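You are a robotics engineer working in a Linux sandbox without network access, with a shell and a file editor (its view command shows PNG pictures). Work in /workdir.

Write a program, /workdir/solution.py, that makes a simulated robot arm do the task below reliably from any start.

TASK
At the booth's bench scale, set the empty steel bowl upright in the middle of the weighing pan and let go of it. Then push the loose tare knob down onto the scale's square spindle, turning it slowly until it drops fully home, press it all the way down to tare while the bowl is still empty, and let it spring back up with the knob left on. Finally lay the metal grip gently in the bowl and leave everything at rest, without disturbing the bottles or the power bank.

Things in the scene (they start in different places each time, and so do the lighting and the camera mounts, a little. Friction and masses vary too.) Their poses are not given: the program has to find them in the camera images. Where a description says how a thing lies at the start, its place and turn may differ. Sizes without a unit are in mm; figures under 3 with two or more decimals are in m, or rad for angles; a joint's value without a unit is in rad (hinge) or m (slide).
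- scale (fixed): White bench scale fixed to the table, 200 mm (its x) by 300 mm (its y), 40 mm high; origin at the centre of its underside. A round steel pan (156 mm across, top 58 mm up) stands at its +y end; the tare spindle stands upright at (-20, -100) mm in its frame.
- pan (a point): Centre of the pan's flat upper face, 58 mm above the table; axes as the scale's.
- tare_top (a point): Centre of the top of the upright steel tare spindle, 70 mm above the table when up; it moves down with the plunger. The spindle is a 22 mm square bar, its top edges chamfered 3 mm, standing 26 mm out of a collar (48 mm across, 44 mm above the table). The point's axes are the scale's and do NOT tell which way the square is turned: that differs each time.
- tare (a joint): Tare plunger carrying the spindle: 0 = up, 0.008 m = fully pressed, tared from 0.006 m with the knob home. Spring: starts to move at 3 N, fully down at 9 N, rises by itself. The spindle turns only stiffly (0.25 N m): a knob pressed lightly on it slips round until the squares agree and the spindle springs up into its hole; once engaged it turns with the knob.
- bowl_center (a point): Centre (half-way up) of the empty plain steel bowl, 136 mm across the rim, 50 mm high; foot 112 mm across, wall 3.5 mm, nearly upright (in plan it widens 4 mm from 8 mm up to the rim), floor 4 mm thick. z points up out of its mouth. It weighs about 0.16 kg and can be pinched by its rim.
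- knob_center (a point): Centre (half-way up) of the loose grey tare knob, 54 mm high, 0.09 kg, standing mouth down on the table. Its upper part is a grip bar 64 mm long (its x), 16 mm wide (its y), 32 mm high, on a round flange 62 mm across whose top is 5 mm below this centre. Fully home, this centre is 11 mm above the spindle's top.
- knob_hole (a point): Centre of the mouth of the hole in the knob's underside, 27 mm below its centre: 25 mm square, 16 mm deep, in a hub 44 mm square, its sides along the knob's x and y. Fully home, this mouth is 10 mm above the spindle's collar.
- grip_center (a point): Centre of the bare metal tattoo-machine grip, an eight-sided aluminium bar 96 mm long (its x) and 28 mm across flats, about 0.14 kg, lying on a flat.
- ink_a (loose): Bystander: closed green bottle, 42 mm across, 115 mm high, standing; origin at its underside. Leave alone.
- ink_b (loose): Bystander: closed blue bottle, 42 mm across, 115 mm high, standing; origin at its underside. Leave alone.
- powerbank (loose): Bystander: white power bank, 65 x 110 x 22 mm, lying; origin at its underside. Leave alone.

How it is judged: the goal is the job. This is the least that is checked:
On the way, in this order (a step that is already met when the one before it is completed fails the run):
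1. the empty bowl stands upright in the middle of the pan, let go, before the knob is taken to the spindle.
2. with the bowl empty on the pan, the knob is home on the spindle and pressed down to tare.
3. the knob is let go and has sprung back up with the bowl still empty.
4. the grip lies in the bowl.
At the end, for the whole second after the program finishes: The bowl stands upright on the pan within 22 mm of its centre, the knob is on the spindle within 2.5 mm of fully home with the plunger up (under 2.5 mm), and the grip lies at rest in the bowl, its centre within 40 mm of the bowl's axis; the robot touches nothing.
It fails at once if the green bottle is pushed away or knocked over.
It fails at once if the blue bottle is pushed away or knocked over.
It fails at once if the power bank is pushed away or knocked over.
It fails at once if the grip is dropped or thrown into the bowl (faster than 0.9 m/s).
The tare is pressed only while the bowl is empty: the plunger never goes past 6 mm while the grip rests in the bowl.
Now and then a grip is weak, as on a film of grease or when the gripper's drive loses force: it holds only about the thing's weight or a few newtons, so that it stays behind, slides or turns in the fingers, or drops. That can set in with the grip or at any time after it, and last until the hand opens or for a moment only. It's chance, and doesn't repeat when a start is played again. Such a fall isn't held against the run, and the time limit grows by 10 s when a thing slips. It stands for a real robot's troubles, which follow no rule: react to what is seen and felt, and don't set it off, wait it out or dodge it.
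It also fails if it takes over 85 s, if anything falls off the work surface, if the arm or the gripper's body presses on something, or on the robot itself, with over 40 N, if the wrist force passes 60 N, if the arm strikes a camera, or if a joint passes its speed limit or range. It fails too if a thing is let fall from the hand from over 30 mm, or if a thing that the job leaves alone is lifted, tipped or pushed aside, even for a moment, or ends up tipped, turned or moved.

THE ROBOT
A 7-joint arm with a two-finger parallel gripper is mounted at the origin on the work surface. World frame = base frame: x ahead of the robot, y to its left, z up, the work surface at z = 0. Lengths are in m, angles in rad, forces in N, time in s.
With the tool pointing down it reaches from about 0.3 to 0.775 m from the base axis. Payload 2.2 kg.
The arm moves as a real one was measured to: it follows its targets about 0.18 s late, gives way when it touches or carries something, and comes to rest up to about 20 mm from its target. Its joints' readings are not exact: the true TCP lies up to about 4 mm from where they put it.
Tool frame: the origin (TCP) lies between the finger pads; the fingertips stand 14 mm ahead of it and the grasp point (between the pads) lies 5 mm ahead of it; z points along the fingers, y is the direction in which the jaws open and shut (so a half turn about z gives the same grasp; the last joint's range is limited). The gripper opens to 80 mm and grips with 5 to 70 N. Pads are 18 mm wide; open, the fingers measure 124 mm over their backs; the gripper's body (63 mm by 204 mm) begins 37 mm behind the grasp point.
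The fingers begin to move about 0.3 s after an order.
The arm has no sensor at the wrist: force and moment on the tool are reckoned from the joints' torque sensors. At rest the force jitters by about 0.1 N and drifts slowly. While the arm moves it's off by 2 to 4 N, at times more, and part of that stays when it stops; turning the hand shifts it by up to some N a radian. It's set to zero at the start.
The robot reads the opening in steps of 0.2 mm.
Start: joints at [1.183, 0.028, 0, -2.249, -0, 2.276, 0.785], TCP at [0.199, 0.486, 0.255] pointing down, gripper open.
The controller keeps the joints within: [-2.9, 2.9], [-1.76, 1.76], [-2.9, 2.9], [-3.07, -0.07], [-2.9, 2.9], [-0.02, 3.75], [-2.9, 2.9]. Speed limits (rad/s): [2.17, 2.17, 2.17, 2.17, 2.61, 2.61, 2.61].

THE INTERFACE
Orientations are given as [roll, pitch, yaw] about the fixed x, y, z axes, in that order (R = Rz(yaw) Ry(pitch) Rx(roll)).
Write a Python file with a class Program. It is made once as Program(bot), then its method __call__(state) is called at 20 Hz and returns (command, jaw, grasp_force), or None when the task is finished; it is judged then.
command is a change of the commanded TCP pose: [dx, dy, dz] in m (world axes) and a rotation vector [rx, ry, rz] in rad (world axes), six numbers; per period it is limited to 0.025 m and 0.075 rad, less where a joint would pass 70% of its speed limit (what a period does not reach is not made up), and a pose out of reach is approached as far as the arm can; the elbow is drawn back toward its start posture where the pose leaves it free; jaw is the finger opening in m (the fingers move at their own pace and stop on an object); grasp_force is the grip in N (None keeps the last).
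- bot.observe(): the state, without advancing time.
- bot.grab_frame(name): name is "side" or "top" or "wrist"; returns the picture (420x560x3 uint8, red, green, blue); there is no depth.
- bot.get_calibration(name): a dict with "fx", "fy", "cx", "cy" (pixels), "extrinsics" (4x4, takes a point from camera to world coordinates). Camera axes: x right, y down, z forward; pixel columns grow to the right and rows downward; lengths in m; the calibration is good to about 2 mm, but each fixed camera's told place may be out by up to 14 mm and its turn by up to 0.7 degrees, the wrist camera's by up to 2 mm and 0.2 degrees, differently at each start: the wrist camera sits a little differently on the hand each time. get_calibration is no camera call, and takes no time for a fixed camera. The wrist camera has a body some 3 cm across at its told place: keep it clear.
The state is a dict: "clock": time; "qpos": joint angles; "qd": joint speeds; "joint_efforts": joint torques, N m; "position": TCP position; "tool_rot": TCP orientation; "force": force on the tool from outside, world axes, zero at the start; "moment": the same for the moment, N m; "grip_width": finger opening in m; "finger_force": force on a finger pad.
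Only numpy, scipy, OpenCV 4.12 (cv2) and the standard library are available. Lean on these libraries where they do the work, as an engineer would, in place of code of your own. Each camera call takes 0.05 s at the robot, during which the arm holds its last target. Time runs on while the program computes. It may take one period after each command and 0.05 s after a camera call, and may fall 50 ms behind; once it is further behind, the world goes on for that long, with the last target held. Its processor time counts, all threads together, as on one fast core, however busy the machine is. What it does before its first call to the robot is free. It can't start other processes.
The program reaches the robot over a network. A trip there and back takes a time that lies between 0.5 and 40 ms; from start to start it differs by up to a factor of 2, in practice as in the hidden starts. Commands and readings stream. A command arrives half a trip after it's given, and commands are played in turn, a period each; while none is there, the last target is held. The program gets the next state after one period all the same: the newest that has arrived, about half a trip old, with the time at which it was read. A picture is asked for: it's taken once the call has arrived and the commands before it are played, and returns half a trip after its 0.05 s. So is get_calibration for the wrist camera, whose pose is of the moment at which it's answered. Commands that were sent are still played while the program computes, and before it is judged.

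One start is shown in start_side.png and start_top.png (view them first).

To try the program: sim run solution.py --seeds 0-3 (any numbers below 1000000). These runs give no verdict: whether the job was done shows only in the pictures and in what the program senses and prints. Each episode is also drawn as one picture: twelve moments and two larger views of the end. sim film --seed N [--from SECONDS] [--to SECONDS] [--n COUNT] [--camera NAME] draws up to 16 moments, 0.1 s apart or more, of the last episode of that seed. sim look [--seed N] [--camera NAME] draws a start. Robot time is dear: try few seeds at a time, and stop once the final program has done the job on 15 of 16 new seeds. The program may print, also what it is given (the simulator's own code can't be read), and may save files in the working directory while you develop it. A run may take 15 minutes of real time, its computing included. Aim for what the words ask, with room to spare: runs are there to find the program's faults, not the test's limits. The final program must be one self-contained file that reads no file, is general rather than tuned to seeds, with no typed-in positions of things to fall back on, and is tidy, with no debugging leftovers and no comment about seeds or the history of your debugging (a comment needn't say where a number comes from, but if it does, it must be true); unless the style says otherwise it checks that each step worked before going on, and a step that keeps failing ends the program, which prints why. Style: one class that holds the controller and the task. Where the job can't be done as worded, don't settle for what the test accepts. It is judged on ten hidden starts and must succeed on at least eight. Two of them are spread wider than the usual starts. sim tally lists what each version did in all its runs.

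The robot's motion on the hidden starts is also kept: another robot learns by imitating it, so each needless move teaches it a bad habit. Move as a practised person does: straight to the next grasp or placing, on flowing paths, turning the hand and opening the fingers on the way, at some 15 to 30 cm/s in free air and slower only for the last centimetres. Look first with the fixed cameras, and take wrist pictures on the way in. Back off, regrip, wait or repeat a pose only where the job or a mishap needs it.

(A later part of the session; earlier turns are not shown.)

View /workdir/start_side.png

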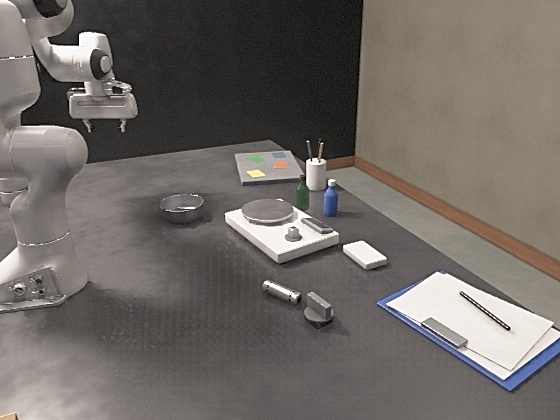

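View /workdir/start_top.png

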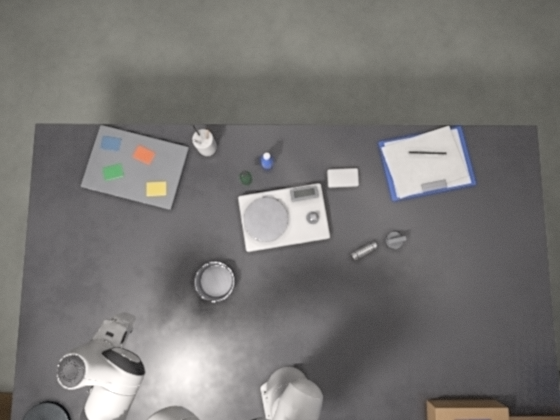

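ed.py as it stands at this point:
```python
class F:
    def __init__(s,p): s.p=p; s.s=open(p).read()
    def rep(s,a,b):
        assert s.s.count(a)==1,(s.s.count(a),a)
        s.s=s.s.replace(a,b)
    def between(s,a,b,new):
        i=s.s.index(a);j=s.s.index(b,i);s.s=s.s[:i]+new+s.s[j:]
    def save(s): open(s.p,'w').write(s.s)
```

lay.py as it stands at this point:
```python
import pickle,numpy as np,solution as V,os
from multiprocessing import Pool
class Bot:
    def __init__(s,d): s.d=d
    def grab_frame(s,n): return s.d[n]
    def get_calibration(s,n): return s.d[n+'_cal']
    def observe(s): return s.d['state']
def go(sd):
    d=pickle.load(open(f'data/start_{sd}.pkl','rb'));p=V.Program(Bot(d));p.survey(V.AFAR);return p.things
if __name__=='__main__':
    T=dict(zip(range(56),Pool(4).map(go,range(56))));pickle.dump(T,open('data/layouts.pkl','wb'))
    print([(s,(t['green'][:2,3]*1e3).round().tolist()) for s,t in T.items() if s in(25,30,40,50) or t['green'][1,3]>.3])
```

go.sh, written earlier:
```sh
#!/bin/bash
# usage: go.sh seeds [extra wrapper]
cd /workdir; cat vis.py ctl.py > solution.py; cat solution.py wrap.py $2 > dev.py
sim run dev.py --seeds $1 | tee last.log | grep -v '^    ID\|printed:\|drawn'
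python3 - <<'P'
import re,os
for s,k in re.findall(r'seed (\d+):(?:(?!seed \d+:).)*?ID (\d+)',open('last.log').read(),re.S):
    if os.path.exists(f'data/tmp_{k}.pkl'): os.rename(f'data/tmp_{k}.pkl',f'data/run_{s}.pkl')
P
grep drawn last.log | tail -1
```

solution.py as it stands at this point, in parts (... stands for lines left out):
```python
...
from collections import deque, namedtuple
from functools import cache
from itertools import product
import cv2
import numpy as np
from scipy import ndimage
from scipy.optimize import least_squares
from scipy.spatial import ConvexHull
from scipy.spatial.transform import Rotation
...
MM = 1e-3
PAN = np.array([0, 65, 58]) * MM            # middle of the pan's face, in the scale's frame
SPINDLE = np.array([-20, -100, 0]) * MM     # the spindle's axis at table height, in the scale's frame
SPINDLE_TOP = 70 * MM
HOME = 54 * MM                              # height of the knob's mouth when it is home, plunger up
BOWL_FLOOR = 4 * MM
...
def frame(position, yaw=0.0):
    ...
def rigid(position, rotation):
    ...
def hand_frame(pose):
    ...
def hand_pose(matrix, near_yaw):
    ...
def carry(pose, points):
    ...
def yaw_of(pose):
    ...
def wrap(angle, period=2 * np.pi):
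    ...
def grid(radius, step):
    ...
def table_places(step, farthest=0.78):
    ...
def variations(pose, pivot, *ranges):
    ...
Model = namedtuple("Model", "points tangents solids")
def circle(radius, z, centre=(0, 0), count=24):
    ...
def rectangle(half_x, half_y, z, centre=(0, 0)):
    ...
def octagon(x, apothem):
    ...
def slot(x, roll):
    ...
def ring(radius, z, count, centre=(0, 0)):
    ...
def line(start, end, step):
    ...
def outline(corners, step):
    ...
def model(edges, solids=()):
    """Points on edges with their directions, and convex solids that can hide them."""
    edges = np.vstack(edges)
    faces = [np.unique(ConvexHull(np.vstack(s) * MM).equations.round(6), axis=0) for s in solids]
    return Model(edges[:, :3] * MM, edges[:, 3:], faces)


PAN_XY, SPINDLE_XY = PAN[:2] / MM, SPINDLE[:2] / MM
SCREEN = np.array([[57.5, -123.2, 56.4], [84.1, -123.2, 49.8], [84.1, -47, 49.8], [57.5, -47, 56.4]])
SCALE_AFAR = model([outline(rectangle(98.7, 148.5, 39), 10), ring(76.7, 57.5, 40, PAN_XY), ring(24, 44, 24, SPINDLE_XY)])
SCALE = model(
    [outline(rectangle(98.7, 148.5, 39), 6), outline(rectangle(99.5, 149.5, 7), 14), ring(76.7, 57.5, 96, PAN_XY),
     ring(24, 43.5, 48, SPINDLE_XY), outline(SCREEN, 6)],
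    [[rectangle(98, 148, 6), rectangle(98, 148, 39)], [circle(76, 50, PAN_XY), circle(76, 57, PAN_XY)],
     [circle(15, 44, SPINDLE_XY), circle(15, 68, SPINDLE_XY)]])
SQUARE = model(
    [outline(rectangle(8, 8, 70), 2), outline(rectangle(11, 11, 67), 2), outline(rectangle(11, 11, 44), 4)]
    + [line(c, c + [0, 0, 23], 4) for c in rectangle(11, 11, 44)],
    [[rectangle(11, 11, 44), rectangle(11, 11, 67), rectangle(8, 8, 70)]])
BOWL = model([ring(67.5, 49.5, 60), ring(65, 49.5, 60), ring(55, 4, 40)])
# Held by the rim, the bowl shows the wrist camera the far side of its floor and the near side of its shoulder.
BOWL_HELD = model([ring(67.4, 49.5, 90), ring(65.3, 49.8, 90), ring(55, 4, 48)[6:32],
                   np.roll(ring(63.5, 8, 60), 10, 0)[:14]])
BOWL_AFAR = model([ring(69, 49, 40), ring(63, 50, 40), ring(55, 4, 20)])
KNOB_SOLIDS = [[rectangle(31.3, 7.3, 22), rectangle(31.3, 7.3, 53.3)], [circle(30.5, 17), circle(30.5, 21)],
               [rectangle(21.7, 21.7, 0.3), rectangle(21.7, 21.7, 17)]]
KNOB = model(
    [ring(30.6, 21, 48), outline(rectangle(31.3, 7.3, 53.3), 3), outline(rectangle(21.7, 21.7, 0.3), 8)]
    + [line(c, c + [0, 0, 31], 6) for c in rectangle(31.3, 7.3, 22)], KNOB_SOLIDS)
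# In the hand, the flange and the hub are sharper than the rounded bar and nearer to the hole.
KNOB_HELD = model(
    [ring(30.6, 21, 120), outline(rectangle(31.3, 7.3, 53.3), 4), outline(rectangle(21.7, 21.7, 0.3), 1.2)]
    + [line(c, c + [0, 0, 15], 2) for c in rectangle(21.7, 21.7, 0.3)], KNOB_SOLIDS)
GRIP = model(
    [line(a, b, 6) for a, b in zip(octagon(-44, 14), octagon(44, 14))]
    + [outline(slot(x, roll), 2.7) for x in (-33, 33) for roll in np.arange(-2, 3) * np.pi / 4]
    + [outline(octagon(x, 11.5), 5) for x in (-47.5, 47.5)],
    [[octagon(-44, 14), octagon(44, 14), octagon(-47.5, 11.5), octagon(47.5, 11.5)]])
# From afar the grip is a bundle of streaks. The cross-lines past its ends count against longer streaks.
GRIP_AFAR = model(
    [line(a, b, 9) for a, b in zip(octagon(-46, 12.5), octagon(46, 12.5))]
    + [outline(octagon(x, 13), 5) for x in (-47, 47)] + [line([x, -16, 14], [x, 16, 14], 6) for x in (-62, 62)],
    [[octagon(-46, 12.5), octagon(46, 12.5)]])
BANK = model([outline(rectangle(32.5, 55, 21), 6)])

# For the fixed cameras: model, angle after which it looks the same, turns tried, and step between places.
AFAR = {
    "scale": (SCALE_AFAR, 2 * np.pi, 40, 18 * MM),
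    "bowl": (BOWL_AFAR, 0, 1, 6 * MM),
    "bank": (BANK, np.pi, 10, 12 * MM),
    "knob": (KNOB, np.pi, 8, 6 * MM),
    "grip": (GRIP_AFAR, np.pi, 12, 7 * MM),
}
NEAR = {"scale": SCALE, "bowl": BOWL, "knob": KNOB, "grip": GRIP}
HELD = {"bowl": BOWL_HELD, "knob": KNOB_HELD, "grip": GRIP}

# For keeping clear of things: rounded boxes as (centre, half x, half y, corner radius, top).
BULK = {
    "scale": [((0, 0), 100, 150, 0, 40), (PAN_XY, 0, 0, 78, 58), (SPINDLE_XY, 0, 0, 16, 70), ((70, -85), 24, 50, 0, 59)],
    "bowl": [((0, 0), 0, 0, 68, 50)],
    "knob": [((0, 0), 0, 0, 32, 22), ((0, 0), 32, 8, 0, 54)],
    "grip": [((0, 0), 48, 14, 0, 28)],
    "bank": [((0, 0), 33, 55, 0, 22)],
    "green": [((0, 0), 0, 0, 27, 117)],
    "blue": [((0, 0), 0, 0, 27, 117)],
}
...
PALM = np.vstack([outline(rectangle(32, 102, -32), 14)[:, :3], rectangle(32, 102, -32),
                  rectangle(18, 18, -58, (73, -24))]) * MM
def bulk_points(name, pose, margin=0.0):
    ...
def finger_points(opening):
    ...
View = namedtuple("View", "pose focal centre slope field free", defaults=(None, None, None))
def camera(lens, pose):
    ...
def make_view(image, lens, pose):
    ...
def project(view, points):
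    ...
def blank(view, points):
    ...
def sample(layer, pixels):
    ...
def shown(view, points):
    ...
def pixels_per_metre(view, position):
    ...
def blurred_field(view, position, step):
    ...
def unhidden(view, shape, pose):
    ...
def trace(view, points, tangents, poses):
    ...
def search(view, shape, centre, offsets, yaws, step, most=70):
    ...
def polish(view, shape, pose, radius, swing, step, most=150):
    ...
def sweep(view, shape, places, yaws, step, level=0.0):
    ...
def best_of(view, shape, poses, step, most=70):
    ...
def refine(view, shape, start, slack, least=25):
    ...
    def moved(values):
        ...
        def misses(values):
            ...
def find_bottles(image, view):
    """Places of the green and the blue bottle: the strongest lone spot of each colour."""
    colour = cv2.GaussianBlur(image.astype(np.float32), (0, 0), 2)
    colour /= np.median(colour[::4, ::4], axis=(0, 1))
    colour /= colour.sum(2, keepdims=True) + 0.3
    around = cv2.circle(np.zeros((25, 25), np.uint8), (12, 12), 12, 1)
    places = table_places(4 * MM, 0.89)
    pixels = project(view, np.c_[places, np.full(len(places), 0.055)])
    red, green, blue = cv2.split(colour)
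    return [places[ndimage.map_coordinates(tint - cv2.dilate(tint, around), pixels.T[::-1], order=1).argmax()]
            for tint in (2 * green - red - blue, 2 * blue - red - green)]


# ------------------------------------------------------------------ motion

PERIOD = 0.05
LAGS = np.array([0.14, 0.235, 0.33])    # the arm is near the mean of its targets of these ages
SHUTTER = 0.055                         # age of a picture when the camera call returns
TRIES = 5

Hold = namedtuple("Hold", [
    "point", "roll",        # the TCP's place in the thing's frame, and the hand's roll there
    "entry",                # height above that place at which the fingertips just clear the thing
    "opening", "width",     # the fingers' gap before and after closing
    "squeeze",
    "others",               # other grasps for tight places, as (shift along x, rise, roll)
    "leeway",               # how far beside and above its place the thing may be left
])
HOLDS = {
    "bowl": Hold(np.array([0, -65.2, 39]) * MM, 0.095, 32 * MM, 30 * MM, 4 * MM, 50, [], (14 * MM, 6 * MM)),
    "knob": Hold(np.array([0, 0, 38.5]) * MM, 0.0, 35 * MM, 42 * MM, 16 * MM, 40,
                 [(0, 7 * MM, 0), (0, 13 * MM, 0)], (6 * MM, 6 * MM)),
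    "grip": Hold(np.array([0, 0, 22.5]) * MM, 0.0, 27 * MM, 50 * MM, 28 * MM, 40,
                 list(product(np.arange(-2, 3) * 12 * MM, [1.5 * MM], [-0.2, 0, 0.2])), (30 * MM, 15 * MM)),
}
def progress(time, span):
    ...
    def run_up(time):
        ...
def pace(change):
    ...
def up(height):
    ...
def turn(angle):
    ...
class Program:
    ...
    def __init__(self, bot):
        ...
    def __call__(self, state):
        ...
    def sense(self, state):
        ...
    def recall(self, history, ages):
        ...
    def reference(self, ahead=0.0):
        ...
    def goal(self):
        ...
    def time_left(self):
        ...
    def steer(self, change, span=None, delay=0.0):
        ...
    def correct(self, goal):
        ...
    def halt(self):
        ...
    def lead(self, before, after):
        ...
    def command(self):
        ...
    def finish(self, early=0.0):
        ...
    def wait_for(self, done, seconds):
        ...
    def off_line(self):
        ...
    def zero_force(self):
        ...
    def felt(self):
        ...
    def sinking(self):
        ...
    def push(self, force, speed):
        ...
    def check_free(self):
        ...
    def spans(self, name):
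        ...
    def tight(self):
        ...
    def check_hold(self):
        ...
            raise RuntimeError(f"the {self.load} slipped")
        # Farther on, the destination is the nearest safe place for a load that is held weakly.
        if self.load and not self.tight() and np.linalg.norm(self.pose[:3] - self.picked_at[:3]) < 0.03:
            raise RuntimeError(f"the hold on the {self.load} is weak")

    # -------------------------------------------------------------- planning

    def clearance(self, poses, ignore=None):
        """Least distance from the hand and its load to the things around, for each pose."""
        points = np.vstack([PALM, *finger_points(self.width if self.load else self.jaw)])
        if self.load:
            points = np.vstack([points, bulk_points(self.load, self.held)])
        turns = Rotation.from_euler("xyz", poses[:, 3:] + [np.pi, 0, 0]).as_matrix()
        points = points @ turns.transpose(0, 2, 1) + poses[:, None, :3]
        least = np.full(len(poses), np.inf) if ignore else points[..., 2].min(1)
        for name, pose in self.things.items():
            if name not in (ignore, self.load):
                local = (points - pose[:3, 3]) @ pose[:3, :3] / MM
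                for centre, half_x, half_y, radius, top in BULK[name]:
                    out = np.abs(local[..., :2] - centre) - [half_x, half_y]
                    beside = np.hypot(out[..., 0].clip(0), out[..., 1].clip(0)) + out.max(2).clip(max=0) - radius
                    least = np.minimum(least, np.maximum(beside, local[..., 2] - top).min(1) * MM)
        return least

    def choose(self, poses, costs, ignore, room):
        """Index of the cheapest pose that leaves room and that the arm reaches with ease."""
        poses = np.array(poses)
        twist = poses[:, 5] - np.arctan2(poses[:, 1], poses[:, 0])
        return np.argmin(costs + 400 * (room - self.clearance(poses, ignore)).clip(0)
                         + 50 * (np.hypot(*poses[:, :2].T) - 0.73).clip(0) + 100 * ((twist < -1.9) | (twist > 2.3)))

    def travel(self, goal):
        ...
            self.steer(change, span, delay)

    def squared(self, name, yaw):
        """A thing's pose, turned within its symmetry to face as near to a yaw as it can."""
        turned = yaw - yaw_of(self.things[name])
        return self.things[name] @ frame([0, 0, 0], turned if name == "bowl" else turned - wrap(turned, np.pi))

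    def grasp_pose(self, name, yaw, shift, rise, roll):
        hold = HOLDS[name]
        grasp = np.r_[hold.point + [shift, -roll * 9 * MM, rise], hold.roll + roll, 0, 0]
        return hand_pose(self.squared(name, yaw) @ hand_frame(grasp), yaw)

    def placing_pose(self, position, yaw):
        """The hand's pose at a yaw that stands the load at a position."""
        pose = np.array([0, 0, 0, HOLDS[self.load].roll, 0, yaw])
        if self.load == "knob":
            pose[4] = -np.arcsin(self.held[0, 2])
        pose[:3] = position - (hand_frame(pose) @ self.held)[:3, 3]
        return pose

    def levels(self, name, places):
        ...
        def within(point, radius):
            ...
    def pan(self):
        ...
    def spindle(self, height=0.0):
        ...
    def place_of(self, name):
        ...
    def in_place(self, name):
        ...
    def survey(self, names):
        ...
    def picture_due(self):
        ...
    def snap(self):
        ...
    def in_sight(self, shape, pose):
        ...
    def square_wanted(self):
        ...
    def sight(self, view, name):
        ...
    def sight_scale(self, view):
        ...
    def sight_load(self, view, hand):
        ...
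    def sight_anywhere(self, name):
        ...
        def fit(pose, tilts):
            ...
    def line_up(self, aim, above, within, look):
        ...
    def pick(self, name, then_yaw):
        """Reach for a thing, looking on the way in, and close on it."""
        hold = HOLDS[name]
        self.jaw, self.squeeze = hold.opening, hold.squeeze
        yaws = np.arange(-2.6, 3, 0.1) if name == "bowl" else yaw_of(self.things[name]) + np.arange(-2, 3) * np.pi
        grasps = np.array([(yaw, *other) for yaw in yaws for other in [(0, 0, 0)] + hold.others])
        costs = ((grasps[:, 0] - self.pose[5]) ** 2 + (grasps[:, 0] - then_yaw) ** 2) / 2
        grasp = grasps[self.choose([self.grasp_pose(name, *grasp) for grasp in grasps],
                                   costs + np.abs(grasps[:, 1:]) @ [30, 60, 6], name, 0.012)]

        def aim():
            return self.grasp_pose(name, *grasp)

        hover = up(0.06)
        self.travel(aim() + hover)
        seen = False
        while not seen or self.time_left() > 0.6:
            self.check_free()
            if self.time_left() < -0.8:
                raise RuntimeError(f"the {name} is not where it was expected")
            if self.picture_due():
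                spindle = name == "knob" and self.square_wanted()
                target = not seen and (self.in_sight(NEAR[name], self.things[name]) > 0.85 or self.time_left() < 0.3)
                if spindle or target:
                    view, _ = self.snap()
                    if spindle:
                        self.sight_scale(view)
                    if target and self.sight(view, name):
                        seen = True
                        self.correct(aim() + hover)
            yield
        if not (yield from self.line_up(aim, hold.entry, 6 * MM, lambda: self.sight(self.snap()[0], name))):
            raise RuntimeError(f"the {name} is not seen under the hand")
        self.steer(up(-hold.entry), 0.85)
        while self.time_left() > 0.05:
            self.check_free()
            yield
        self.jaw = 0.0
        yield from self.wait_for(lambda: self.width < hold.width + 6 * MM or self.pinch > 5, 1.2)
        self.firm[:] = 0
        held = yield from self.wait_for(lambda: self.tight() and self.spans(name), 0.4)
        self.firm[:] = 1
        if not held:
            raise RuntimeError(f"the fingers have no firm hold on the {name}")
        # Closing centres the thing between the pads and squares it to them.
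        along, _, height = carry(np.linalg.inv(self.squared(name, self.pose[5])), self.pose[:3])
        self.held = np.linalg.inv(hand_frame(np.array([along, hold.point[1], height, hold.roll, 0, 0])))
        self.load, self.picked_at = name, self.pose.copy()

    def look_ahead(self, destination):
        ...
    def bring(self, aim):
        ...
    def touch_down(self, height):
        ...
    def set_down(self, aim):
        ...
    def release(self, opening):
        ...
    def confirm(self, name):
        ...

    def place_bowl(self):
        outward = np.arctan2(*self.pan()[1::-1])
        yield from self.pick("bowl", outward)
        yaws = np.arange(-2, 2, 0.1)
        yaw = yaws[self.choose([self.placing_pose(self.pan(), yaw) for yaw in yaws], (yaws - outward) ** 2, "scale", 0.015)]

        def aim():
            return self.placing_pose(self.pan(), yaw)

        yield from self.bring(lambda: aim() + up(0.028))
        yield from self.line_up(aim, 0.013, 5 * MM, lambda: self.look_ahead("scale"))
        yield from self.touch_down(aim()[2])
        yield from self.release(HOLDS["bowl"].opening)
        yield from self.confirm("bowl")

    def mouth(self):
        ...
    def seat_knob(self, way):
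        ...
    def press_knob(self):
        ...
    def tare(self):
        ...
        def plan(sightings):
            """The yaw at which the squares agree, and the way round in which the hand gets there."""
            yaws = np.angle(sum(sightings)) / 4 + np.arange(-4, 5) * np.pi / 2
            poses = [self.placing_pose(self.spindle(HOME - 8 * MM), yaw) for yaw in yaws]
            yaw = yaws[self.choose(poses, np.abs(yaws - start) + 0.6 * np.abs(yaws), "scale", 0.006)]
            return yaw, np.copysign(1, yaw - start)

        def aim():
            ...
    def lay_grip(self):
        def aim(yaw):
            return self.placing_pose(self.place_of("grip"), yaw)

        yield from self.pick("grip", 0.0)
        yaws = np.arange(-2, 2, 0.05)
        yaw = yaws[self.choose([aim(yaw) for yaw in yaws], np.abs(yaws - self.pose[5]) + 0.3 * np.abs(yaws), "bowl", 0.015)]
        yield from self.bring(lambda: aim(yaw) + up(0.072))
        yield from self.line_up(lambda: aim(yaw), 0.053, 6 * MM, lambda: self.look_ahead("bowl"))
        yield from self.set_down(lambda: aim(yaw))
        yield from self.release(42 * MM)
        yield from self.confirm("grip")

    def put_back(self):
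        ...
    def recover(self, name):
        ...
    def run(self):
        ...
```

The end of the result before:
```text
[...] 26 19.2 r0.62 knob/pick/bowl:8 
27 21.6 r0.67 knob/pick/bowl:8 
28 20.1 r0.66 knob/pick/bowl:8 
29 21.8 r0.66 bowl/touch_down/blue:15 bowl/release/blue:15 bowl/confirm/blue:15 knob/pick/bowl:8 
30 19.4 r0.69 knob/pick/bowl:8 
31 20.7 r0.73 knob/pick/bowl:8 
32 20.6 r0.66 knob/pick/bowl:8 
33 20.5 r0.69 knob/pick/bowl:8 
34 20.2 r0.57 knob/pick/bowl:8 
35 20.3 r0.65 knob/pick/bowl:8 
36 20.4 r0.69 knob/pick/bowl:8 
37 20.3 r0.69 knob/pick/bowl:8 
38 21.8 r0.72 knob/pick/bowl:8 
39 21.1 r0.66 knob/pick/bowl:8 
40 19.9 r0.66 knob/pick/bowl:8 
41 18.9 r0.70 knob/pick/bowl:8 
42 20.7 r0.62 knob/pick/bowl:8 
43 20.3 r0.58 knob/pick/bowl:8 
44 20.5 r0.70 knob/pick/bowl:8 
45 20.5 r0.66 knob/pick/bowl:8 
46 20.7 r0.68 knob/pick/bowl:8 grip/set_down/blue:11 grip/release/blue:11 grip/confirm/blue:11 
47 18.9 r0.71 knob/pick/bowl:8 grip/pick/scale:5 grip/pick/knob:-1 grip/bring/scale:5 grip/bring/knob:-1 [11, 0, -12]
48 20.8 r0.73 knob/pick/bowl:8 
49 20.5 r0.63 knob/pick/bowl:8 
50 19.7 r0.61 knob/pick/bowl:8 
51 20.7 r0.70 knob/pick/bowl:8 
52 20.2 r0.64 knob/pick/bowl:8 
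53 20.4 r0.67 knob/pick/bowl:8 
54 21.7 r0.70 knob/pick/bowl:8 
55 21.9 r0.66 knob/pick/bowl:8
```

```bash
cd /workdir && python3 - <<'E'
from ed import F
f=F('vis.py')
f.rep('"green": [((0, 0), 0, 0, 27, 117)]','"green": [((0, 0), 0, 0, 34, 121)]')
f.rep('"blue": [((0, 0), 0, 0, 27, 117)]','"blue": [((0, 0), 0, 0, 34, 121)]')
f.rep("# For keeping clear of things: rounded boxes as (centre, half x, half y, corner radius, top).","# For keeping clear of things: rounded boxes as (centre, half x, half y, corner radius, top).\n# The bottles get a wide berth.")
f.save()
f=F('ctl.py')
f.rep("as (shift along x, rise, roll)","as (shift along x, rise, roll, twist)")
f.rep("[(0, 7 * MM, 0), (0, 13 * MM, 0)]","[(0, 7 * MM, 0, 0), (0, 13 * MM, 0, 0)]")
f.rep("list(product(np.arange(-2, 3) * 12 * MM, [1.5 * MM], [-0.2, 0, 0.2])), (30 * MM, 15 * MM)),",
      "list(product(np.arange(-2, 3) * 14 * MM, [1.5 * MM], [-0.2, 0, 0.2], np.arange(-2, 3) * 0.22)),\n                 (30 * MM, 15 * MM)),")
f.between("    def grasp_pose","    def placing_pose",'''    def grasp_pose(self, name, yaw, shift, rise, roll, twist):
        hold = HOLDS[name]
        grasp = np.r_[hold.point + [shift, -roll * 9 * MM, rise], hold.roll + roll, 0, twist]
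        return hand_pose(self.squared(name, yaw) @ hand_frame(grasp), yaw)

    def choose_grasp(self, name, then_yaw):
        """The plain grasp that needs the least turning, or another if the place is tight."""
        yaws = np.arange(-2.6, 3, 0.1) if name == "bowl" else yaw_of(self.things[name]) + np.arange(-2, 3) * np.pi
        for others, enough in (([], 0.012), (HOLDS[name].others, -0.004)):
            grasps = np.array([(yaw, *other) for yaw in yaws[np.abs(yaws) < 3] for other in [(0, 0, 0, 0)] + others])
            poses = np.array([self.grasp_pose(name, *grasp) for grasp in grasps])
            costs = ((grasps[:, 0] - self.pose[5]) ** 2 + (grasps[:, 0] - then_yaw) ** 2) / 2
            best = self.choose(poses, costs + np.abs(grasps[:, 1:]) @ [30, 60, 6, 7], name, 0.012)
            if self.clearance(poses[[best]], name)[0] >= enough:
                return grasps[best]
        raise RuntimeError(f"there is no room for the hand at the {name}")

''')
f.between("        yaws = np.arange(-2.6, 3, 0.1) if name == \"bowl\" else yaw_of(self.things[name]) + np.arange(-2, 3) * np.pi\n        grasps = np.array([(yaw, *other) for yaw in yaws for","        def aim():\n            return self.grasp_pose","        grasp = self.choose_grasp(name, then_yaw)\n\n")
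f.save()
E
cat vis.py ctl.py > solution.py; python3 plan.py 2>&1 | grep -v Done | sed 's/knob.pick.bowl:8//' | awk 'NF>3'; python3 - <<'E'
# grips laid beside the spindle at shrinking gaps
import pickle,numpy as np,solution as V,time
from lay import Bot
T=pickle.load(open('/workdir/data/layouts.pkl','rb'))[47];d=pickle.load(open('/workdir/data/start_47.pkl','rb'))
print((np.linalg.inv(T['scale'])@T['grip'])[:2,3],np.degrees(V.yaw_of(T['grip'])-V.yaw_of(T['scale'])))
for x in (-20,-45,10):
  for gap in (25,35,50,65):
    p=V.Program(Bot(d));p.things=dict(T);p.things['bowl']=V.frame(p.pan());p.things['knob']=V.frame(p.spindle(V.HOME),.4);p.jaw=.05
    p.things['grip']=T['scale']@V.frame(np.array([x,-164-gap,0])*1e-3);p.pose[5]=0;t=time.time()
    try: g=p.choose_grasp('grip',0);print(x,gap,g.round(3),'%.1f'%(p.clearance(p.grasp_pose('grip',*g)[None],'grip')[0]*1e3),'%.2f'%(time.time()-t))
    except RuntimeError as e: print(x,gap,e)
E
```

```text
5 21.0 r0.68  grip/set_down/blue:4 grip/release/blue:4 grip/confirm/blue:5 
8 22.6 r0.69  grip/set_down/green:13 grip/release/green:13 grip/confirm/green:13 
14 18.9 r0.64  grip/set_down/blue:13 grip/release/blue:13 grip/confirm/blue:13 
18 21.8 r0.66  grip/set_down/blue:17 grip/release/blue:17 grip/confirm/blue:17 
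21 22.3 r0.71  grip/set_down/green:18 grip/release/green:18 grip/confirm/green:18 
23 20.2 r0.70  grip/set_down/green:8 grip/release/green:8 grip/confirm/green:8 
28 20.1 r0.66  grip/set_down/blue:14 grip/release/blue:14 grip/confirm/blue:14 
36 20.4 r0.69 bowl/pick/green:16 bowl/bring/green:16  
46 20.7 r0.68  grip/set_down/blue:4 grip/release/blue:4 grip/confirm/blue:5 
47 18.9 r0.71  grip/bring/knob:6 
[-0.03662272 -0.20756632] 179.80000000000004
-20 25 there is no room for the hand at the grip
-20 35 [-0.215 -0.028  0.002  0.     0.44 ] 3.2 0.03
-20 50 [-0.215 -0.028  0.002  0.     0.44 ] 9.6 0.03
-20 65 [-0.215 -0.028  0.002  0.     0.44 ] 16.0 0.03
-45 25 [-0.215 -0.028  0.002  0.     0.22 ] 1.2 0.03
-45 35 [-0.215 -0.028  0.002  0.2    0.22 ] 9.1 0.03
-45 50 [-0.215 -0.028  0.002  0.     0.22 ] 12.7 0.03
-45 65 [-0.215 -0.028  0.002  0.     0.22 ] 16.0 0.03
10 25 [-0.215  0.014  0.002  0.    -0.22 ] -3.0 0.03
10 35 [-0.215  0.028  0.002  0.2   -0.22 ] 10.9 0.03
10 50 [-0.215  0.028  0.002  0.2   -0.22 ] 14.1 0.03
10 65 [-0.215  0.028  0.002  0.2    0.   ] 13.4 0.03
```

```bash
cd /workdir && python3 - <<'E'
from ed import F
f=F('ctl.py')
f.rep("def clearance(self, poses, ignore=None):","def clearance(self, poses, *ignored):")
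f.rep("np.inf) if ignore else","np.inf) if ignored else")
f.rep("if name not in (ignore, self.load):","if name not in (*ignored, self.load):")
f.rep("def choose(self, poses, costs, ignore, room):","def choose(self, poses, costs, room, *ignored):")
f.rep("self.clearance(poses, ignore))","self.clearance(poses, *ignored))")
f.rep("@ [30, 60, 6, 7], name, 0.012)","@ [30, 60, 6, 7], 0.012, name)")
f.rep('''        yaw = yaws[self.choose([self.placing_pose(self.pan(), yaw) for yaw in yaws], (yaws - outward) ** 2, "scale", 0.015)]
''','''        poses = [self.placing_pose(self.pan(), yaw) for yaw in yaws]
        yaw = yaws[self.choose(poses, (yaws - outward) ** 2, 0.015, "scale")]
''')
f.rep('np.abs(yaws), "scale", 0.006)]','np.abs(yaws), 0.006, "scale")]')
f.rep('''        yaw = yaws[self.choose([aim(yaw) for yaw in yaws], np.abs(yaws - self.pose[5]) + 0.3 * np.abs(yaws), "bowl", 0.015)]
''','''        costs = np.abs(yaws - self.pose[5]) + 0.3 * np.abs(yaws)
        yaw = yaws[self.choose([aim(yaw) for yaw in yaws], costs, 0.015, "bowl", "scale")]
''')
f.save()
E
cat vis.py ctl.py > solution.py; python3 plan.py 2>&1 | grep -v Done | sed 's/knob.pick.bowl:8//' | awk 'NF>3'; ./go.sh 47,30,46,36,51,29; python3 summ.py 47 30 46 36 51 29
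```

```text
5 21.0 r0.68  grip/set_down/blue:16 grip/release/blue:16 grip/confirm/blue:16 
8 22.6 r0.69  grip/set_down/green:16 grip/release/green:16 grip/confirm/green:16 
14 18.9 r0.64  grip/set_down/blue:16 grip/release/blue:16 grip/confirm/blue:16 
18 21.8 r0.66  grip/set_down/blue:17 grip/release/blue:17 grip/confirm/blue:17 
21 22.3 r0.71  grip/set_down/green:18 grip/release/green:18 grip/confirm/green:18 
23 20.2 r0.70  grip/set_down/green:16 grip/release/green:16 grip/confirm/green:16 
28 20.1 r0.66  grip/set_down/blue:17 grip/release/blue:17 grip/confirm/blue:17 
36 20.4 r0.69 bowl/pick/green:16 bowl/bring/green:16  
46 20.7 r0.68  grip/set_down/blue:16 grip/release/blue:16 grip/confirm/blue:16 
47 18.9 r0.71  grip/bring/knob:6 
seed 47: ran (25.33 s, 0.48 s of it while the program computed)
  peaks (forces smoothed over 0.04 s; joint_speed as a share of its limit): {'wrist_N': 15.2, 'joint_speed': 0.34}
    Done.
seed 30: ran (25.87 s, 0.47 s of it while the program computed)
  peaks (forces smoothed over 0.04 s; joint_speed as a share of its limit): {'wrist_N': 12.62, 'joint_speed': 0.57}
    Done.
seed 46: ran (31.45 s, 0.45 s of it while the program computed)
  peaks (forces smoothed over 0.04 s; joint_speed as a share of its limit): {'wrist_N': 12.36, 'joint_speed': 0.36}
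    At 4.0 s the hold on the bowl is weak.
    Done.
seed 36: ran (26.54 s, 0.45 s of it while the program computed)
  peaks (forces smoothed over 0.04 s; joint_speed as a share of its limit): {'wrist_N': 15.39, 'joint_speed': 0.59}
    Done.
seed 51: ran (31.32 s, 0.44 s of it while the program computed)
  peaks (forces smoothed over 0.04 s; joint_speed as a share of its limit): {'wrist_N': 13.13, 'joint_speed': 0.51}
    At 11.6 s the hold on the knob is weak.
    Done.
seed 29: ran (28.45 s, 0.53 s of it while the program computed)
  peaks (forces smoothed over 0.04 s; joint_speed as a share of its limit): {'wrist_N': 13.95, 'joint_speed': 0.36}
    Done.
6 run
seed 51 drawn, picture: /workdir/pics/film_98_51.png
== seed 47 pick 2.0 line_ 0.4 pick 1.5 bring 1.7 line_ 0.7 touch 0.6 relea 0.8 confi 0.1 pick 1.6 line_ 0.4 pick 1.4 bring 1.2 line_ 0.7 seat_ 1.7 press 1.1 relea 0.8 confi 0.2 pick 0.6 line_ 0.4 pick 1.4 bring 1.3 line_ 0.5 set_d 0.8 touch 1.0 relea 0.8 confi 0.2
  fits bo58 bo50 bo*72 bo*64 sc73 bo67 sc68 sq48 sc87 sq60 kn73 kn66 kn*73 kn*70 sc80 kn55 gr65 gr59 gr*48 gr*49 bo59 gr67
  bowl [-5.7 -4.5  2.0] knob [0.7 0.5 2.6] grip [-2.3  1.1  4.0] entry [2.7 2.4 2.8] sq [27.4 25.5] knobyaw 29.1
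== seed 30 pick 1.8 line_ 0.4 pick 1.5 bring 2.0 line_ 0.7 touch 0.8 relea 0.8 confi 0.2 pick 1.2 line_ 0.4 pick 1.5 bring 0.8 line_ 0.6 seat_ 1.4 press 1.1 relea 0.8 confi 0.2 pick 1.2 line_ 0.7 pick 1.4 bring 2.0 line_ 0.7 set_d 0.8 touch 0.6 relea 0.8 confi 0.1
  fits bo76 bo73 bo*73 bo*60 sc72 bo71 sc77 sq56 kn77 kn81 kn*88 kn*81 sc91 kn74 gr53 gr67 gr*72 gr*71 bo73 gr64
  bowl [-3.1  0.6 -1.2] knob [ 0.8  2.1 -0.0] grip [ 0.7 -1.5  4.0] entry [2.6 3.3 6.2] sq [28.8] knobyaw 27.3
== seed 46 pick 1.7 line_ 0.6 pick 1.5 bring 0.2 put_b 0.3 relea 0.8 recov 0.4 pick 0.5 line_ 0.4 pick 1.4 bring 1.8 line_ 0.7 touch 0.9 relea 0.9 confi 0.1 pick 1.6 line_ 0.5 pick 1.4 bring 1.2 line_ 0.7 seat_ 1.4 press 1.1 relea 0.8 confi 0.2 pick 1.7 line_ 0.6 pick 1.4 bring 2.0 line_ 0.6 set_d 0.8 touch 0.8 relea 0.9 confi 0.1
  fits bo77 bo80 bo83 bo80 bo81 bo*51 bo*63 sc83 bo78 sc75 sq64 sc97 sq57 kn71 kn74 kn*79 kn*88 sc92 kn64 gr72 gr60 gr*75 gr*72 bo54 gr66
  bowl [-3.5 -0.2 -1.3] knob [1.0 1.6 0.9] grip [ 1.1 -0.3  4.0] entry [2.4 5.4 2.2 2.7] sq [40.9 41.7] knobyaw 40.8
== seed 36 pick 2.4 line_ 0.4 pick 1.4 bring 1.5 line_ 0.6 touch 0.9 relea 0.8 confi 0.2 pick 1.6 line_ 0.4 pick 1.5 bring 0.8 line_ 0.6 seat_ 1.2 press 1.0 relea 0.8 confi 0.2 pick 1.4 line_ 0.6 pick 1.4 bring 2.2 line_ 0.5 set_d 0.7 touch 0.8 relea 0.8 confi 0.1
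  fits bo72 bo56 bo*68 bo*61 sc78 bo60 sc92 sq49 sc96 sq66 kn76 kn88 kn*86 kn*88 sc91 kn69 gr70 gr74 gr*78 gr*73 bo85 gr64
  bowl [-4.6 -0.8  1.4] knob [0.3 2.7 2.7] grip [4.5 0.3 4.0] entry [4.2 1.4 6.9] sq [11.5 10.5] knobyaw 14.4
== seed 51 pick 1.9 line_ 0.6 pick 1.5 bring 1.6 line_ 0.7 touch 0.8 relea 0.8 confi 0.2 pick 1.5 line_ 0.4 pick 1.5 bring 0.2 put_b 0.3 relea 0.8 recov 0.4 pick 0.5 line_ 0.4 pick 1.4 bring 1.1 line_ 0.7 seat_ 1.2 press 1.1 relea 0.8 confi 0.2 pick 1.9 line_ 0.4 pick 1.4 bring 2.4 line_ 0.6 set_d 0.8 touch 0.7 relea 0.8 confi 0.2
  fits bo85 bo81 bo*65 bo*63 sc71 bo63 sc87 sq63 kn77 kn90 kn87 kn79 kn72 kn*81 kn*71 sc92 kn60 gr64 gr67 gr*68 gr*74 bo79 gr67
  bowl [-5.7  1.9 -0.4] knob [ 0.6  1.8 -2.8] grip [ 0.3 -0.9  4.0] entry [2.3 5.3 1.9 2.9] sq [14.9] knobyaw 16.8
== seed 29 pick 2.2 line_ 0.5 pick 1.5 bring 1.0 line_ 0.6 touch 0.8 relea 0.8 confi 0.1 pick 2.5 line_ 0.4 pick 1.4 bring 2.0 line_ 0.6 seat_ 1.3 press 1.0 relea 0.8 confi 0.2 pick 1.5 line_ 0.7 pick 1.4 bring 2.2 line_ 0.5 set_d 0.8 touch 0.9 relea 0.9 confi 0.1
  fits bo72 bo59 bo*56 bo*62 sc81 bo61 sc81 sq56 sc89 sq59 kn80 kn86 kn*79 kn*83 sc81 kn60 gr81 gr61 gr*73 gr*70 bo58 gr59
  bowl [-5.5 -0.8  1.8] knob [-0.3  0.4  2.3] grip [ 1.9 -0.8  4.0] entry [2.7 2.8 9.0] sq [44.9 46.5] knobyaw 46.9
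```

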